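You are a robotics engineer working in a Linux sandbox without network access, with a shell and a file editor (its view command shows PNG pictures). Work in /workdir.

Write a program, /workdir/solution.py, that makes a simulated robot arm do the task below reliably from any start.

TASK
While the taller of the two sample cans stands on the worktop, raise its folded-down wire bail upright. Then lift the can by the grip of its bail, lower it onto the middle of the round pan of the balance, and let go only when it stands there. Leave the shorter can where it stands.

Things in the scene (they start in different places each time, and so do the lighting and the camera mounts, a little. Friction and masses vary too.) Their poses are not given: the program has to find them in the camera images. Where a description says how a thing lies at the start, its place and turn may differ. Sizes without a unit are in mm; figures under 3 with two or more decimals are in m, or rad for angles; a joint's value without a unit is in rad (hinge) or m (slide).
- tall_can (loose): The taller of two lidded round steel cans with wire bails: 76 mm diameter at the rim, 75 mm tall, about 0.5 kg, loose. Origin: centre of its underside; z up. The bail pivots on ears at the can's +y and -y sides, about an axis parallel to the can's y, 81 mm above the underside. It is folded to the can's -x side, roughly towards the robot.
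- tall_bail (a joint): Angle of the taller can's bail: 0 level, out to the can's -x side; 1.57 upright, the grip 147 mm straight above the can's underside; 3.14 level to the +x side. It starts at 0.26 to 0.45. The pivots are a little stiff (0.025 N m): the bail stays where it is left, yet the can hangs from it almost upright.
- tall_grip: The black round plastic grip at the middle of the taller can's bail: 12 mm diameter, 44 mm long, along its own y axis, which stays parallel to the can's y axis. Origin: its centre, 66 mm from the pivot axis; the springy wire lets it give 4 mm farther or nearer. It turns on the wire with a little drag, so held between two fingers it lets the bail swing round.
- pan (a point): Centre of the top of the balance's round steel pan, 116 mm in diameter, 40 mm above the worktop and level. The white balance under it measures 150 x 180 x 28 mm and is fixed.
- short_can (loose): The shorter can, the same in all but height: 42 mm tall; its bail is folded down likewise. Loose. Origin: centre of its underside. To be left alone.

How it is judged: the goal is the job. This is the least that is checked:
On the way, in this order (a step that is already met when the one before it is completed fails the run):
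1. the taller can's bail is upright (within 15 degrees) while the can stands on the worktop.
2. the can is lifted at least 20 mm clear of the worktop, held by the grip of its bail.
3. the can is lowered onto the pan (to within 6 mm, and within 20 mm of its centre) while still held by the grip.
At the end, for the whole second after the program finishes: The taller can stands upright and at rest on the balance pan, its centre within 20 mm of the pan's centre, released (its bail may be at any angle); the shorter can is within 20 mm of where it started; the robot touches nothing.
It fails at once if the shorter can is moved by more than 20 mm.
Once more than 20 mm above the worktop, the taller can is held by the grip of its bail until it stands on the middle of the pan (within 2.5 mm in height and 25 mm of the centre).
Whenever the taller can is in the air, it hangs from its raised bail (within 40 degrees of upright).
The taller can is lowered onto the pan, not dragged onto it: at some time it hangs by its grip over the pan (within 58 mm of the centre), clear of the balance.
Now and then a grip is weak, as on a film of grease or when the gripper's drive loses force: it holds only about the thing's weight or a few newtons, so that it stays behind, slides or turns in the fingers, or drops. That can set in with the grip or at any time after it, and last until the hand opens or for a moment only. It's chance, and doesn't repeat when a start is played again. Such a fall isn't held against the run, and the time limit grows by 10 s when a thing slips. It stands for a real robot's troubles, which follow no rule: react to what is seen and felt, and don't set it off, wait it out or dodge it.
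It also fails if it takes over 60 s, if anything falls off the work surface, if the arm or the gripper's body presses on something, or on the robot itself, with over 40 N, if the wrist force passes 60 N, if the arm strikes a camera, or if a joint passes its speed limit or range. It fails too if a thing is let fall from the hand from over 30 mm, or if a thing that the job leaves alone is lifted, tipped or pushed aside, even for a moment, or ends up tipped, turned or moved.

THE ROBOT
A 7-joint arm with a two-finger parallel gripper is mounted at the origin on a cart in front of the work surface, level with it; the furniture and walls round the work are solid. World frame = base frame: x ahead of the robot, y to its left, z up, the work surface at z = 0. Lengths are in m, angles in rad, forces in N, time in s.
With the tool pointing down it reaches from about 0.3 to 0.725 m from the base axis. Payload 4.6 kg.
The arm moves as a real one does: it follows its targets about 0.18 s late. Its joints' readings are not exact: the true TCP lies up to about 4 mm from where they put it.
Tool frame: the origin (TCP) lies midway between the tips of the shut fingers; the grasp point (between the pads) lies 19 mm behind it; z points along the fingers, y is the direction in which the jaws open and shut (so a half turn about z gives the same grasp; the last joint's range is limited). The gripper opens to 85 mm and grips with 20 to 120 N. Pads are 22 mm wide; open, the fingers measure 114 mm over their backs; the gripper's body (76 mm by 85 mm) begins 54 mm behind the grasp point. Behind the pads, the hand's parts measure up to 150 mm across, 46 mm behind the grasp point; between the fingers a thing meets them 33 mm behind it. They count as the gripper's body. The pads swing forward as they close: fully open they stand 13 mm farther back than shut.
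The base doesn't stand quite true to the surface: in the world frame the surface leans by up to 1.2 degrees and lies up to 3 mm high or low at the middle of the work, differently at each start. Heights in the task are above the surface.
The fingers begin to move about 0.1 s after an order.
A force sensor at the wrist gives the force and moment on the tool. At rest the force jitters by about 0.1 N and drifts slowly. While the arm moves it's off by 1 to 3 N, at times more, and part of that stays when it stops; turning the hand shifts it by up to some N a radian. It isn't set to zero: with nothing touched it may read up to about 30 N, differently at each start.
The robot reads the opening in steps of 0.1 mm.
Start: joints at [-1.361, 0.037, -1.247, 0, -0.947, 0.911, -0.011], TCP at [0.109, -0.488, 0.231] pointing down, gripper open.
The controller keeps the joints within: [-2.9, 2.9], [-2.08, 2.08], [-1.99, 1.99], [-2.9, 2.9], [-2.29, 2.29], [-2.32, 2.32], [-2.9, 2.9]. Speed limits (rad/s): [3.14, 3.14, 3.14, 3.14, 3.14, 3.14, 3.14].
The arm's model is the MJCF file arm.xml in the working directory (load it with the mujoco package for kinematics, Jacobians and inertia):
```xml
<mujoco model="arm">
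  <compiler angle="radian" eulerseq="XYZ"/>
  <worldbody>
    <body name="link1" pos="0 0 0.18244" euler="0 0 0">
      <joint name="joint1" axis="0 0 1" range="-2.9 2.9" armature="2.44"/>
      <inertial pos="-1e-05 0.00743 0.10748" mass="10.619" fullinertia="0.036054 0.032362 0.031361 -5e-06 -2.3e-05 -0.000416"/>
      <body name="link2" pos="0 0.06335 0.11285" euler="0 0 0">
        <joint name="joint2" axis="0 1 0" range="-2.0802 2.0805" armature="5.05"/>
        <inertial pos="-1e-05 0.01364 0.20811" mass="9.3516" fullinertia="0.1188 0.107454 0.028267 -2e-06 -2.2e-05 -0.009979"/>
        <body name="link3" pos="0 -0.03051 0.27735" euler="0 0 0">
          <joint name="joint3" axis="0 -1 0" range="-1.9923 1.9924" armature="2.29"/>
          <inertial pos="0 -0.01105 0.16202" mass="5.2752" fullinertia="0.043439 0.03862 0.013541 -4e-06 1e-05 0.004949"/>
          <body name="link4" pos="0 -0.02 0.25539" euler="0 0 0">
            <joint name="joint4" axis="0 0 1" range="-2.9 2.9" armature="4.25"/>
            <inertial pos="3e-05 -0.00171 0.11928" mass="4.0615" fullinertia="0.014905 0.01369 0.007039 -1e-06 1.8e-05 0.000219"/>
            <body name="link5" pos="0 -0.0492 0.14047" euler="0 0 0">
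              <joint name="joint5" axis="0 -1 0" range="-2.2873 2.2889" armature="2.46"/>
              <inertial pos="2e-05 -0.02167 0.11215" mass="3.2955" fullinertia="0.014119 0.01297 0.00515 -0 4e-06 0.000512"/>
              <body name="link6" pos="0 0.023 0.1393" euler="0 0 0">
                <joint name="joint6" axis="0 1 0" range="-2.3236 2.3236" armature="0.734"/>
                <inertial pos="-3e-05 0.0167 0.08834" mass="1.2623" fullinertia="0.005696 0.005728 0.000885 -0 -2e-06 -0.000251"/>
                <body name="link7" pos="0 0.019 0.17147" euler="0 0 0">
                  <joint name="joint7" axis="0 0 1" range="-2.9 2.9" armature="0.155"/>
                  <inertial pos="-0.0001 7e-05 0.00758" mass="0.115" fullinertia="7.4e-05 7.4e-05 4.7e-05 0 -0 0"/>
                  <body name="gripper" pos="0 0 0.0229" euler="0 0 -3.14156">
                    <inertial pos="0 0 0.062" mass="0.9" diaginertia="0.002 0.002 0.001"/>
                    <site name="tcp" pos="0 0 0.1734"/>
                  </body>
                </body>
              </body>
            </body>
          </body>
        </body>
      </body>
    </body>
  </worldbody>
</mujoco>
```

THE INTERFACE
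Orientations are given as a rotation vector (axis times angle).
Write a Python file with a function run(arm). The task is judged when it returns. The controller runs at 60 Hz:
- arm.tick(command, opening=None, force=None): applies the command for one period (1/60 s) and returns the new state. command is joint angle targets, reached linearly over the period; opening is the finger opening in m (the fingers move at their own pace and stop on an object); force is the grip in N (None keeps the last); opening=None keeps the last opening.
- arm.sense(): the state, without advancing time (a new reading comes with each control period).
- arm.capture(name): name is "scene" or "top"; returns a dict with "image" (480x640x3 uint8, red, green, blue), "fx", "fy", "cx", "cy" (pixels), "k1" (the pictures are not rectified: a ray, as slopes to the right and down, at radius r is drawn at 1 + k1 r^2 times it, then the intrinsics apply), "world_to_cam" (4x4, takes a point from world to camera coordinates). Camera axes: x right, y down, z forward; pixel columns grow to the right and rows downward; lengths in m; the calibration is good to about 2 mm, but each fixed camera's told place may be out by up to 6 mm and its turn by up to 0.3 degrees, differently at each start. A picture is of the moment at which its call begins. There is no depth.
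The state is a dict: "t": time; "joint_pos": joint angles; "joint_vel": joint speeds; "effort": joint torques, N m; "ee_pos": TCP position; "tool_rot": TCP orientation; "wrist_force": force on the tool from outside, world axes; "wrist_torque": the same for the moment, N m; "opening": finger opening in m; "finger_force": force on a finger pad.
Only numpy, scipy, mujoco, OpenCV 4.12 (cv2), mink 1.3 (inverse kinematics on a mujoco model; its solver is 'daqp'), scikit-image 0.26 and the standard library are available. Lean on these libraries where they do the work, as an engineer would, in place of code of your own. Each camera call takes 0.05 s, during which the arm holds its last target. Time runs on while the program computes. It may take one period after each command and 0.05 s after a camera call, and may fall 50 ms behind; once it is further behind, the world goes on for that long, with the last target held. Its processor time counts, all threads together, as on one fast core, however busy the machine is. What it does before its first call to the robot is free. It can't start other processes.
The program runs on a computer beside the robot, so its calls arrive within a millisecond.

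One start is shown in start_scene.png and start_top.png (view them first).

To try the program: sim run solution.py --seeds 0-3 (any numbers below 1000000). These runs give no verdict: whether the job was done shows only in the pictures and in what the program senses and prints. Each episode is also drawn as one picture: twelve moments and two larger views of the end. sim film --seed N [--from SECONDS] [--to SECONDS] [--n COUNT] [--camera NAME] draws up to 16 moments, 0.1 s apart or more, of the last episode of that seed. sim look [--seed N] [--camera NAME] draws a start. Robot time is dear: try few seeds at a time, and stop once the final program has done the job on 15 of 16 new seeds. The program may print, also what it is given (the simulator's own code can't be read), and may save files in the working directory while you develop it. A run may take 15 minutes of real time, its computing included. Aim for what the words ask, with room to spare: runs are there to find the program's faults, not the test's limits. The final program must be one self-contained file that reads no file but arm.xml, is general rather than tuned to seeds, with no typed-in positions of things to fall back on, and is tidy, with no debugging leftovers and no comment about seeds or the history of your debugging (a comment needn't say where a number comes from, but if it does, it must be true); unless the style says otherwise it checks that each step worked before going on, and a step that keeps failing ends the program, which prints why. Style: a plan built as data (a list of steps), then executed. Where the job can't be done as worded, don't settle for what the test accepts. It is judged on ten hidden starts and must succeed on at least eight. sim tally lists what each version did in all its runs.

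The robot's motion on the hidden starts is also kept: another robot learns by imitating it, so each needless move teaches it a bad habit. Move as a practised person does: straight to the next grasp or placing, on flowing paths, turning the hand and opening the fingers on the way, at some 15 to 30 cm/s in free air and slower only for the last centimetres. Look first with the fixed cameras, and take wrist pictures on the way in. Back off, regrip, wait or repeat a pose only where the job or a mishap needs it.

View /workdir/start_scene.png

View /workdir/start_top.png

```bash
cd /workdir; ls -la; sim --help; nproc; python -V
```

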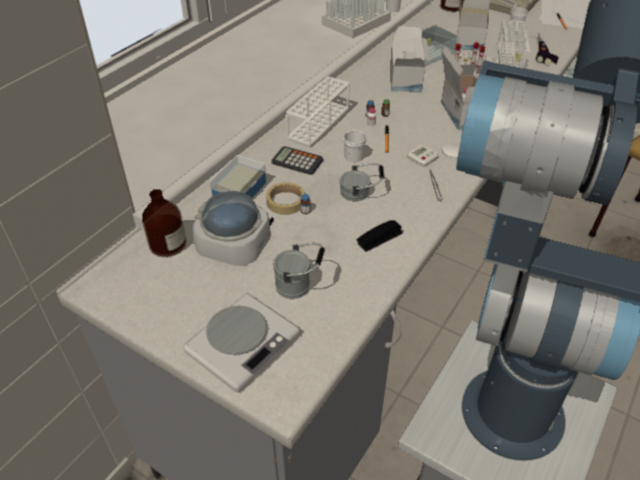

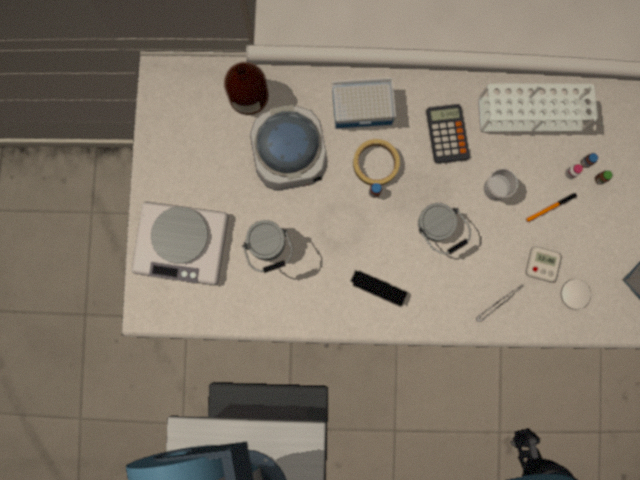

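```text
total 864
drwxr-xr-x  3 agent agent   4096 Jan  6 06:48 .
drwxr-xr-x 23 root  root    4096 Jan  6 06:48 ..
-rw-r--r--  1 agent agent   2422 Jan  1  1970 arm.xml
drwxr-xr-x  2 agent agent   4096 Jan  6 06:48 pics
-rw-r--r--  1 agent agent 394991 Jan  1  1970 start_scene.png
-rw-r--r--  1 agent agent 467660 Jan  1  1970 start_top.png
usage: sim [-h] {run,look,film,tally} ...

positional arguments:
  {run,look,film,tally}

options:
  -h, --help            show this help message and exit
4
Python 3.13.15
```

```bash
cd /workdir; for c in run look film tally; do sim $c --help; done; ls pics; sim look --seed 1; sim look --seed 2 --camera top; ls -R .
```

```text
usage: sim run [-h] [--seeds SEEDS] [--film] program

positional arguments:
  program

options:
  -h, --help     show this help message and exit
  --seeds SEEDS
  --film
usage: sim look [-h] [--seed SEED] [--camera CAMERA]

options:
  -h, --help       show this help message and exit
  --seed SEED
  --camera CAMERA
usage: sim film [-h] [--seed SEED] [--from START] [--to STOP] [--n N]
                [--camera CAMERA]

options:
  -h, --help       show this help message and exit
  --seed SEED
  --from START
  --to STOP
  --n N
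  --camera CAMERA
usage: sim tally [-h] [program]

positional arguments:
  program

options:
  -h, --help  show this help message and exit
picture: /workdir/pics/look_1.png
picture: /workdir/pics/look_2.png
.:
arm.xml
pics
start_scene.png
start_top.png

./pics:
look_1.png
look_2.png
```

View /workdir/pics/look_1.png

View /workdir/pics/look_2.png

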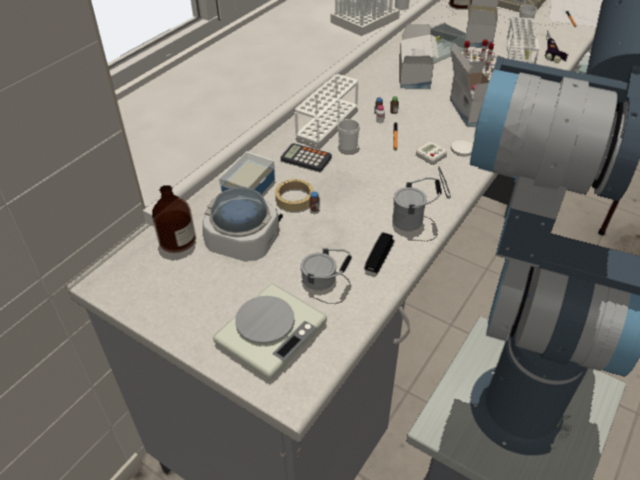

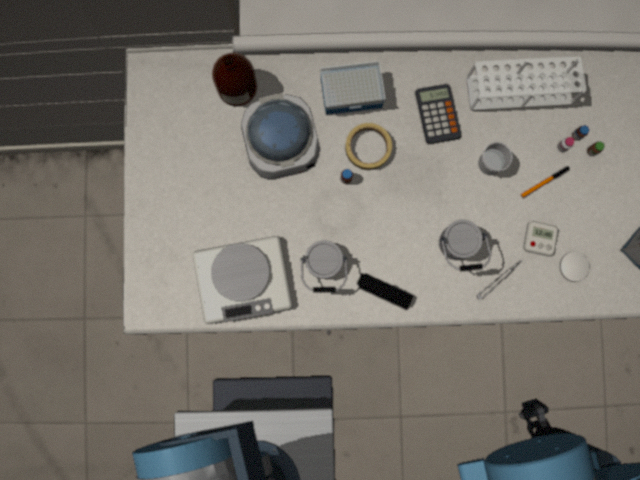

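```bash
cd /workdir; mkdir -p data; cat > grab.py <<'E'
import pickle, glob, numpy as np
def run(arm):
    d={n:arm.capture(n) for n in ('scene','top')}
    d['scene2']=arm.capture('scene'); d['top2']=arm.capture('top')
    d['s']=arm.sense()
    k=len(glob.glob('/workdir/data/g*.pkl'))
    import os,time
    pickle.dump(d,open('/workdir/data/g%d_%d.pkl'%(time.time_ns(),os.getpid()),'wb'))
    print(k,d['s'])
    for n in ('scene','top'): print({a:b for a,b in d[n].items() if a!='image'})
E
time sim run grab.py --seeds 0-1; ls data
```

```text
seed 0: ran (1.6 s, 0.1 s of it while the program computed)
  peaks (forces smoothed over 0.04 s; joint_speed as a share of its limit): {'wrist_N': 0.03, 'joint_speed': 0.0}
  printed:
    1 {'t': 0.3, 'joint_pos': array([-1.36130114e+00,  3.70170597e-02, -1.24721227e+00,  6.11686255e-05,
           -9.47195174e-01,  9.10700218e-01, -1.13035826e-02]), 'joint_vel': array([ 0.00010628, -0.00086639,  0.00117992,  0.00075118,  0.00087435,
            0.00052141,  0.0006094 ]), 'effort': array([-1.61786537e-01, -5.48608733e+01,  4.82026322e+01, -2.39319948e+00,
            5.41729520e+00, -3.33692748e-02,  8.56279534e-04]), 'ee_pos': array([ 0.10948143, -0.48767183,  0.23109748]), 'tool_rot': array([-2.45235064e+00,  1.96295108e+00,  5.88086815e-04]), 'wrist_force': array([ 2.49059679,  4.91937028, -8.26747768]), 'wrist_torque': array([ 0.17664574, -0.00055793,  0.05136342]), 'finger_force': 0.0, 'opening': 0.08541}
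    {'fx': 622.1745387048845, 'fy': 622.1745387048845, 'cx': 324.75034202169576, 'cy': 233.38266075074125, 'k1': -0.04356960058851519, 'world_to_cam': array([[-0.85946517, -0.510647  , -0.02364901,  0.32164811],
           [-0.34180726,  0.60846115, -0.71620027,  0.30474124],
           [ 0.38011502, -0.60746578, -0.69749401,  1.11611499],
           [ 0.        ,  0.        ,  0.        ,  1.        ]])}
    {'fx': 700.3995681246272, 'fy': 700.3995681246272, 'cx': 309.165750441216, 'cy': 245.35837017262043, 'k1': -0.15468073609096591, 'world_to_cam': array([[ 0.00264592, -0.99995473, -0.00913977, -0.11080831],
           [-0.9923891 , -0.00150045, -0.12313255,  0.49738556],
           [ 0.12311327,  0.00939601, -0.99234814,  1.34888922],
           [ 0.        ,  0.        ,  0.        ,  1.        ]])}
seed 1: ran (1.78 s, 0.28 s of it while the program computed)
  peaks (forces smoothed over 0.04 s; joint_speed as a share of its limit): {'wrist_N': 0.08, 'joint_speed': 0.0}
  printed:
    0 {'t': 0.4833, 'joint_pos': array([-1.36130815e+00,  3.71851445e-02, -1.24721444e+00,  4.68111297e-05,
           -9.47189134e-01,  9.10696719e-01, -1.12995143e-02]), 'joint_vel': array([ 0.00050391,  0.00031254,  0.00013268, -0.00040945, -0.0007485 ,
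            0.0012443 ,  0.00024422]), 'effort': array([ 1.01027725e+00, -5.02224111e+01,  4.82467966e+01, -2.23531515e+00,
            5.33860548e+00, -3.33278172e-03, -9.73526137e-03]), 'ee_pos': array([ 0.1094699 , -0.48766662,  0.23101318]), 'tool_rot': array([-2.45226455e+00,  1.96291264e+00,  7.97036023e-04]), 'wrist_force': array([ 0.76449023, -4.72438217, -2.09179148]), 'wrist_torque': array([ 0.01725661, -0.00683796,  0.01492023]), 'finger_force': 0.0, 'opening': 0.08541}
    {'fx': 622.1745387048845, 'fy': 622.1745387048845, 'cx': 324.75034202169576, 'cy': 233.38266075074125, 'k1': -0.04356960058851519, 'world_to_cam': array([[-0.83417478, -0.55140102,  0.01045741,  0.35916281],
           [-0.390694  ,  0.57745719, -0.71686916,  0.3173785 ],
           [ 0.38924368, -0.60207982, -0.69712929,  1.11723698],
           [ 0.        ,  0.        ,  0.        ,  1.        ]])}
    {'fx': 700.3995681246272, 'fy': 700.3995681246272, 'cx': 309.165750441216, 'cy': 245.35837017262043, 'k1': -0.15468073609096591, 'world_to_cam': array([[-0.01913519, -0.99979785,  0.00617263, -0.11820433],
           [-0.99640742,  0.01856015, -0.0826303 ,  0.46623998],
           [ 0.08249903, -0.0077316 , -0.99656115,  1.35907914],
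           [ 0.        ,  0.        ,  0.        ,  1.        ]])}
2 run
g1799218255889423280_954.pkl
g1799218257597391245_956.pkl

real	1m4.891s
user	0m0.054s
sys	0m0.452s
```

```bash
cd /workdir; rm data/*; cat > grab.py <<'E'
import pickle, numpy as np
def run(arm):
    d={n:arm.capture(n) for n in ('scene','top')}
    d['scene2']=arm.capture('scene'); d['top2']=arm.capture('top')
    d['s']=arm.sense()
    key='%d'%(abs(d['top']['world_to_cam'][0,3])*1e7)
    pickle.dump(d,open('/workdir/data/k%s.pkl'%key,'wb'))
    print('KEY',key)
E
cat > rename.py <<'E'
import sys,re,os
seed=None
for l in sys.stdin:
    print(l,end='')
    m=re.match(r'seed (\d+):',l)
    if m: seed=m.group(1)
    m=re.search(r'KEY (\d+)',l)
    if m:
        import glob
        for f in glob.glob('data/k%s*'%m.group(1)): os.rename(f,f.replace('k'+m.group(1),'s'+seed))
E
time sim run grab.py --seeds 0-15 | python rename.py | grep seed; ls data pics
```

```text
seed 0: ran (1.5 s)
seed 1: ran (1.5 s)
seed 2: ran (1.56 s, 0.06 s of it while the program computed)
seed 3: ran (1.5 s)
seed 4: ran (1.5 s)
seed 5: ran (1.57 s, 0.07 s of it while the program computed)
seed 6: ran (1.55 s, 0.05 s of it while the program computed)
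seed 7: ran (1.5 s)
seed 8: ran (1.56 s, 0.06 s of it while the program computed)
seed 9: ran (1.5 s)
seed 10: ran (1.55 s, 0.05 s of it while the program computed)
seed 11: ran (1.5 s)
seed 12: ran (1.5 s)
seed 13: ran (1.5 s)
seed 14: ran (1.5 s)
seed 15: ran (1.5 s)
data:
s0.pkl
s1.pkl
s10.pkl
s11.pkl
s12.pkl
s13.pkl
s14.pkl
s15.pkl
s2.pkl
s3.pkl
s4.pkl
s5.pkl
s6.pkl
s7.pkl
s8.pkl
s9.pkl

pics:
look_1.png
look_2.png

real	1m21.515s
user	0m0.099s
sys	0m0.130s
```

```bash
cd /workdir; cat > mont.py <<'E'
import pickle,numpy as np,cv2
D=[pickle.load(open(f'data/s{i}.pkl','rb')) for i in range(16)]
for n,(y0,y1,x0,x1) in dict(top=(130,370,100,580),scene=(120,420,150,500)).items():
    ims=[d[n]['image'][y0:y1,x0:x1,::-1] for d in D]
    cv2.imwrite(f'pics/m_{n}.png',np.vstack([np.hstack(ims[i*4:i*4+4]) for i in range(4)]))
for d in D[:4]:
  for n in ('top','scene'):
    T=np.linalg.inv(d[n]['world_to_cam']); print(n,T[:3,3], (d[n]['image'].astype(float)-d[n+'2']['image']).std())
E
python mont.py
```

View /workdir/pics/m_top.png

View /workdir/pics/m_scene.png

```text
top [ 0.32782704 -0.12273116  1.39879931] 3.1186687685801586
scene [-0.04364395  0.6568271   1.00434594] 1.0918913018489256
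top [ 0.3501804  -0.11632606  1.39366065] 3.1568706431032765
scene [-0.011275    0.68743608  1.00262157] 1.1193486464033828
top [ 0.30839473 -0.14507618  1.41901939] 3.2200192328263633
scene [-0.05219708  0.65370507  1.00975964] 1.1251301644646818
top [ 0.30059736 -0.13393516  1.40959641] 3.1613297103610014
scene [-0.05898149  0.67356824  0.99733098] 1.1538681861102003
```

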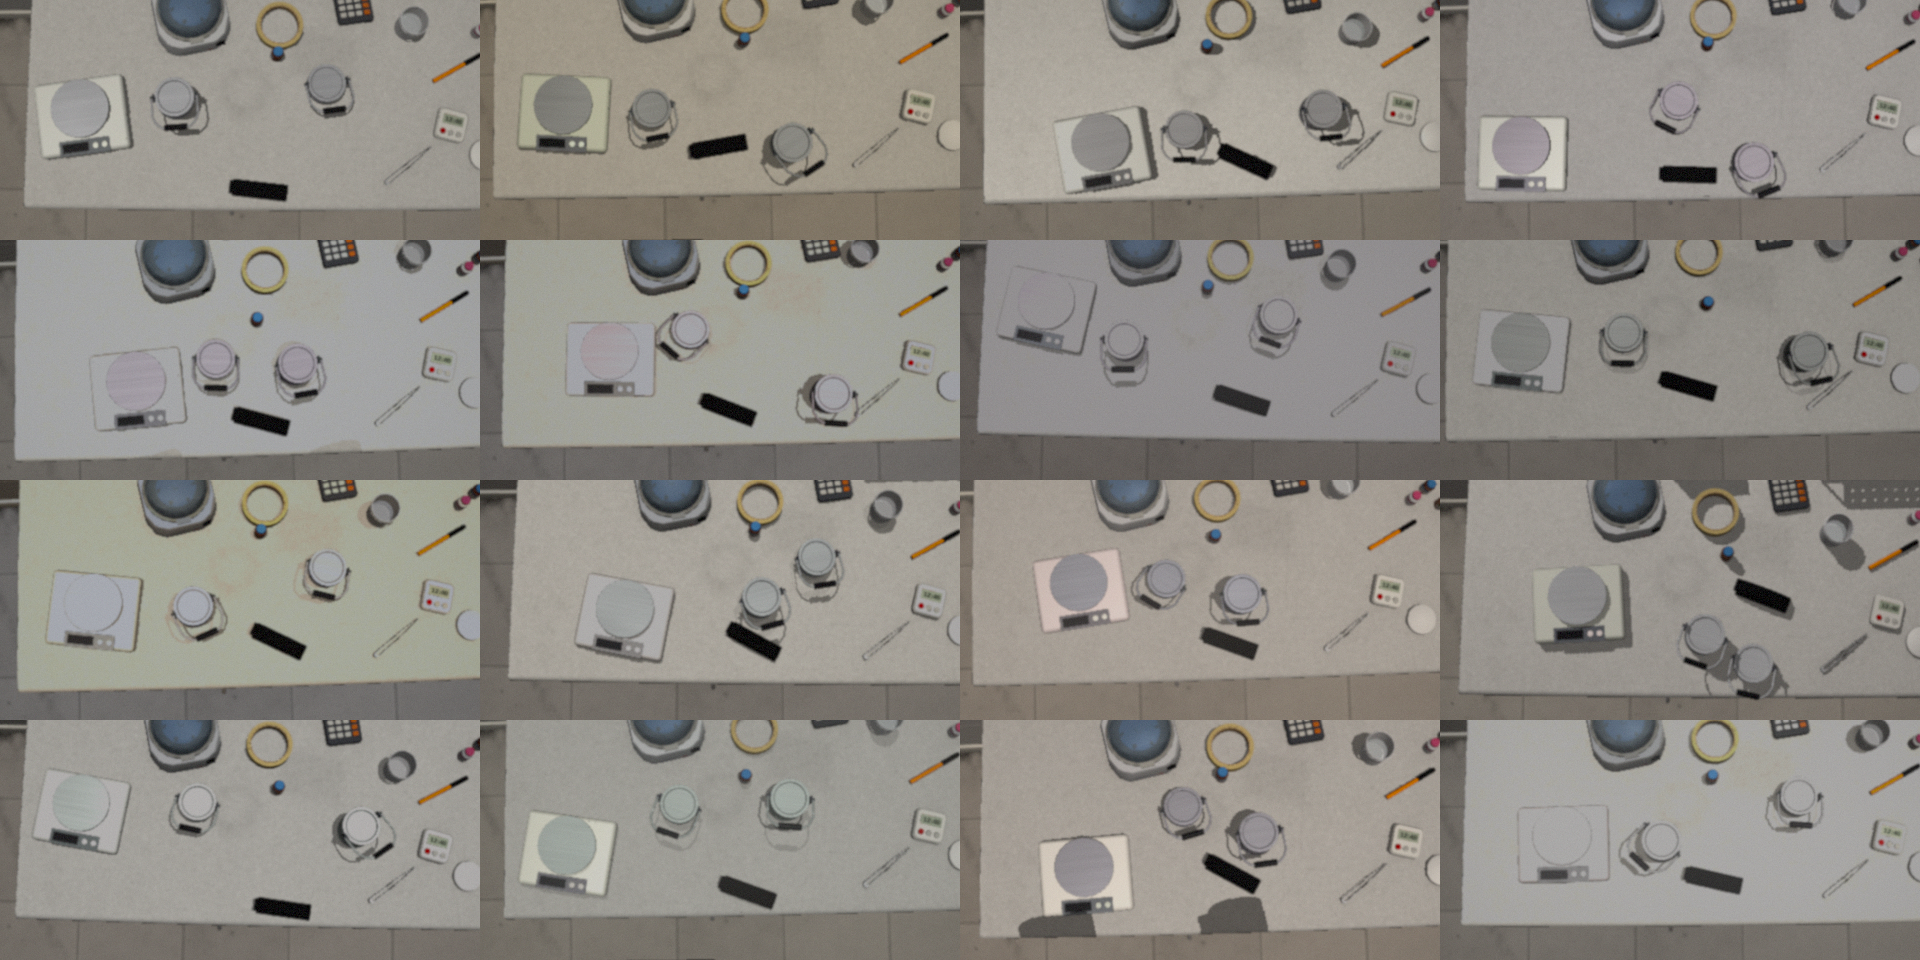

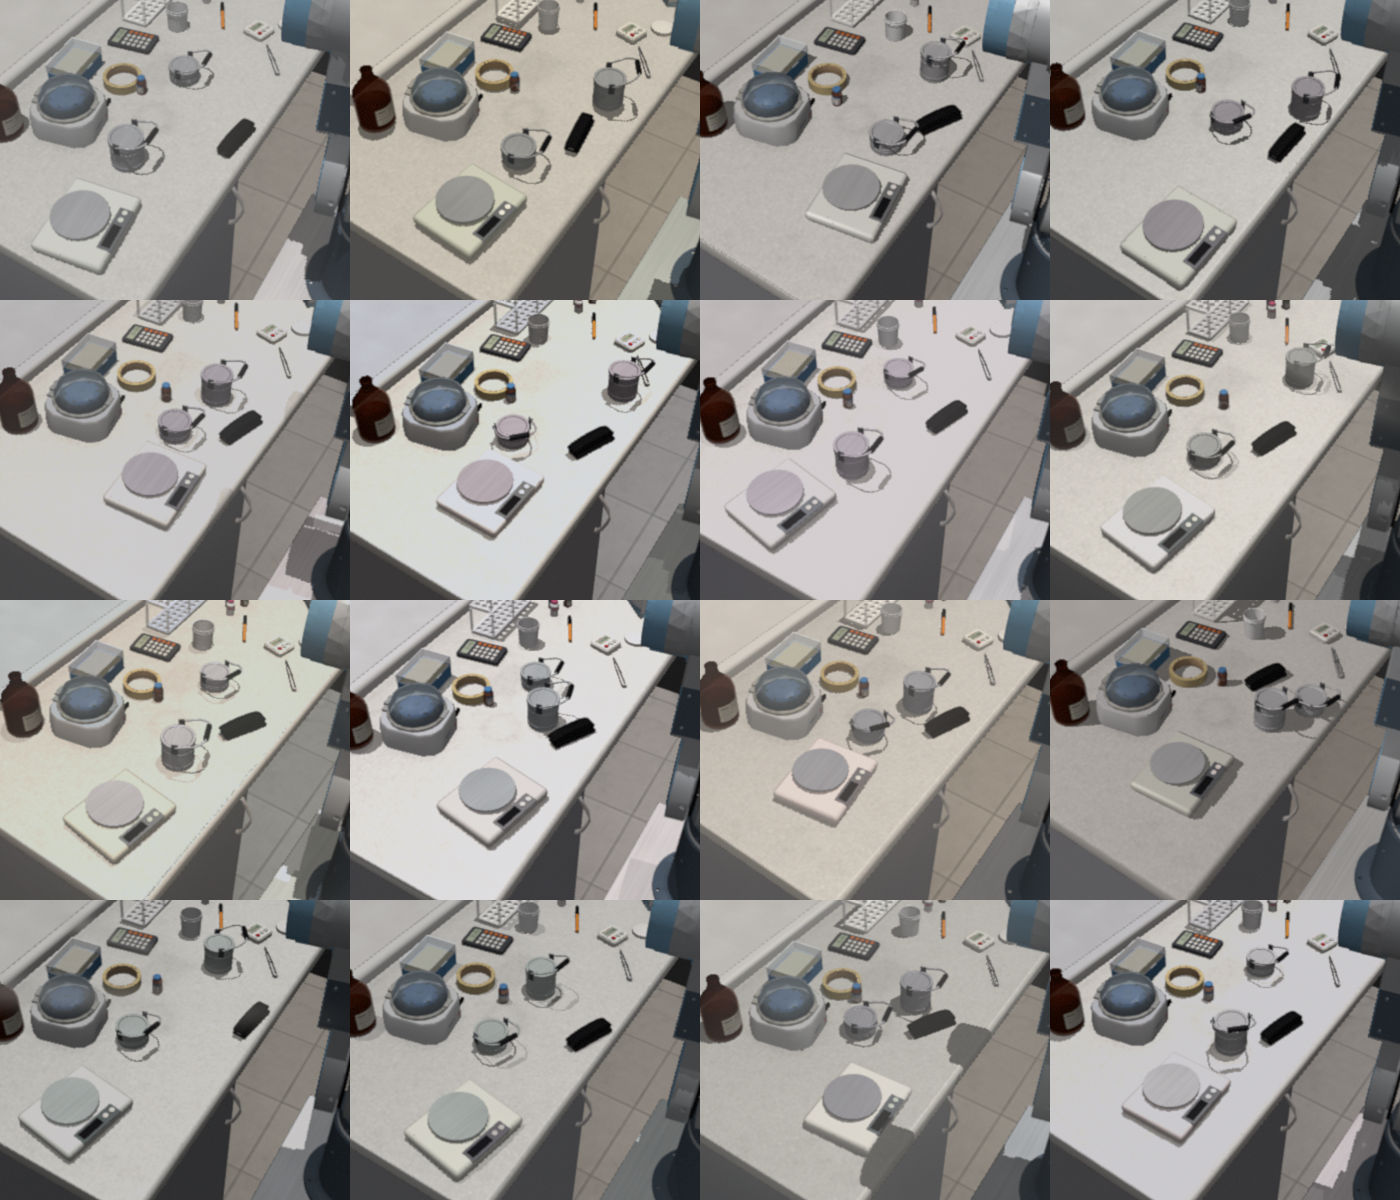

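```bash
cd /workdir; cat > zoom.py <<'E'
import pickle,numpy as np,cv2
def L(i): return pickle.load(open(f'data/s{i}.pkl','rb'))
def z(i,n,x,y,r=45):
    d=L(i); im=(d[n]['image'].astype(float)+d[n+'2']['image'])/2
    return cv2.resize(im[y-r:y+r,x-r:x+r,::-1].astype(np.uint8),None,fx=5,fy=5,interpolation=cv2.INTER_CUBIC)
a=[z(0,'top',277,235),z(1,'top',412,280),z(15,'top',318,255),z(9,'top',382,255)]
b=[z(0,'scene',282,262),z(1,'scene',415,205),z(15,'scene',331,252),z(9,'scene',348,225)]
c=[z(11,'top',395,310),z(7,'top',468,250),z(5,'top',452,290),z(2,'top',328,265)]
e=[z(11,'scene',385,225),z(7,'scene',405,185),z(5,'scene',428,195),z(12,'scene',372,172)]
cv2.imwrite('pics/z.png',np.vstack([np.hstack(k) for k in (a,b,c,e)]))
E
python zoom.py
```

View /workdir/pics/z.png

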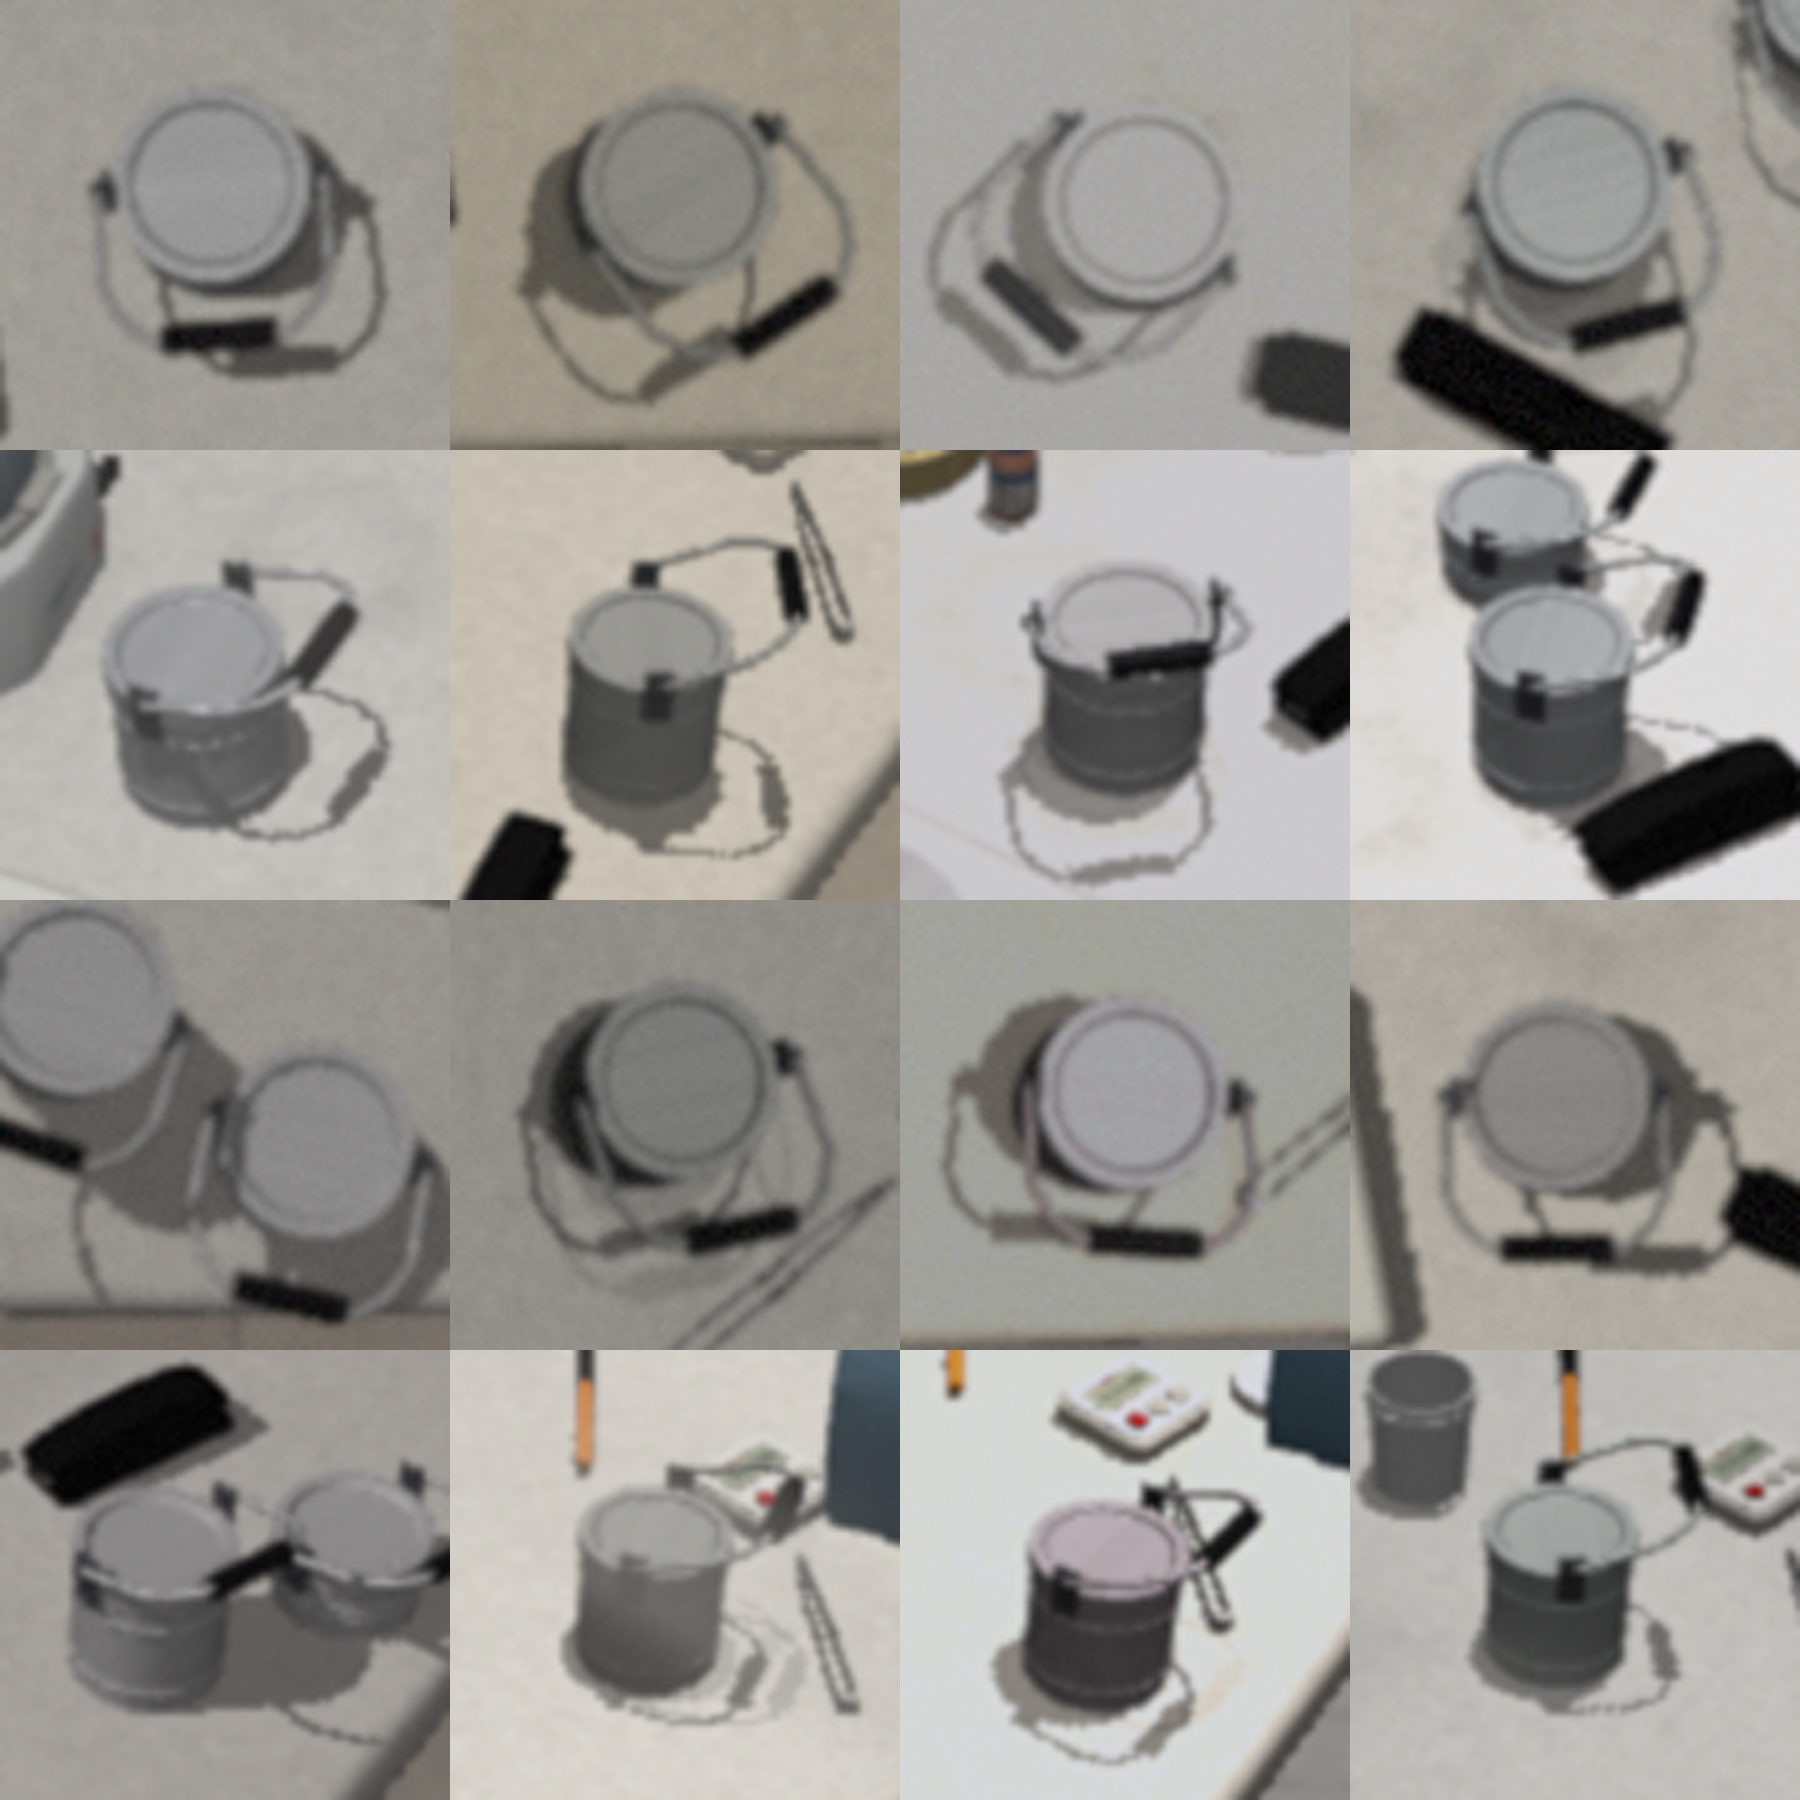

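```bash
cd /workdir; cat > per.py <<'E'
import numpy as np, cv2
from scipy.ndimage import maximum_filter
class View:
    def __init__(s, shots):
        c=shots[0]
        s.f=np.array([c['fx'],c['fy']]); s.c=np.array([c['cx'],c['cy']]); s.k1=c['k1']
        T=np.asarray(c['world_to_cam']); s.R,s.t=T[:3,:3],T[:3,3]; s.pos=-s.R.T@s.t
        s.rgb=np.mean([x['image'] for x in shots],axis=0,dtype=np.float32)
        s.log=np.log(s.rgb.mean(2)+20)
    def project(s,p):
        q=p@s.R.T+s.t; u=q[...,:2]/q[...,2:]
        return (u*(1+s.k1*(u*u).sum(-1,keepdims=True))*s.f+s.c).astype(np.float32)
    def sample(s,p,img=None):
        uv=s.project(p); sh=uv.shape[:-1]
        return cv2.remap(s.log if img is None else img,uv.reshape(-1,sh[-1],2),None,cv2.INTER_CUBIC,borderMode=cv2.BORDER_REPLICATE).reshape(sh)
def grid(c,half,step,z):
    xs=c[0]+np.arange(-half[0],half[0]+step/2,step); ys=c[1]+np.arange(-half[1],half[1]+step/2,step)
    return np.stack(np.broadcast_arrays(xs[:,None],ys[None,:],z),-1)
E
cat > t1.py <<'E'
import pickle,numpy as np,cv2
from per import *
rows=[]
for i in (0,15,6,9):
    d=pickle.load(open(f'data/s{i}.pkl','rb'))
    r=[]
    for n in ('top','scene'):
        v=View([d[n],d[n+'2']])
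        g=grid((0.55,0),(0.25,0.45),0.001,0.04)
        im=v.sample(g)[::-1,::-1]; im=np.clip((im-np.median(im))*400+150,0,255).astype(np.uint8).copy()
        for x in range(0,500,100): cv2.line(im,(0,x),(8,x),255)
        r.append(im)
    rows.append(np.hstack(r))
cv2.imwrite('pics/r.png',np.vstack(rows))
E
python t1.py
```

View /workdir/pics/r.png

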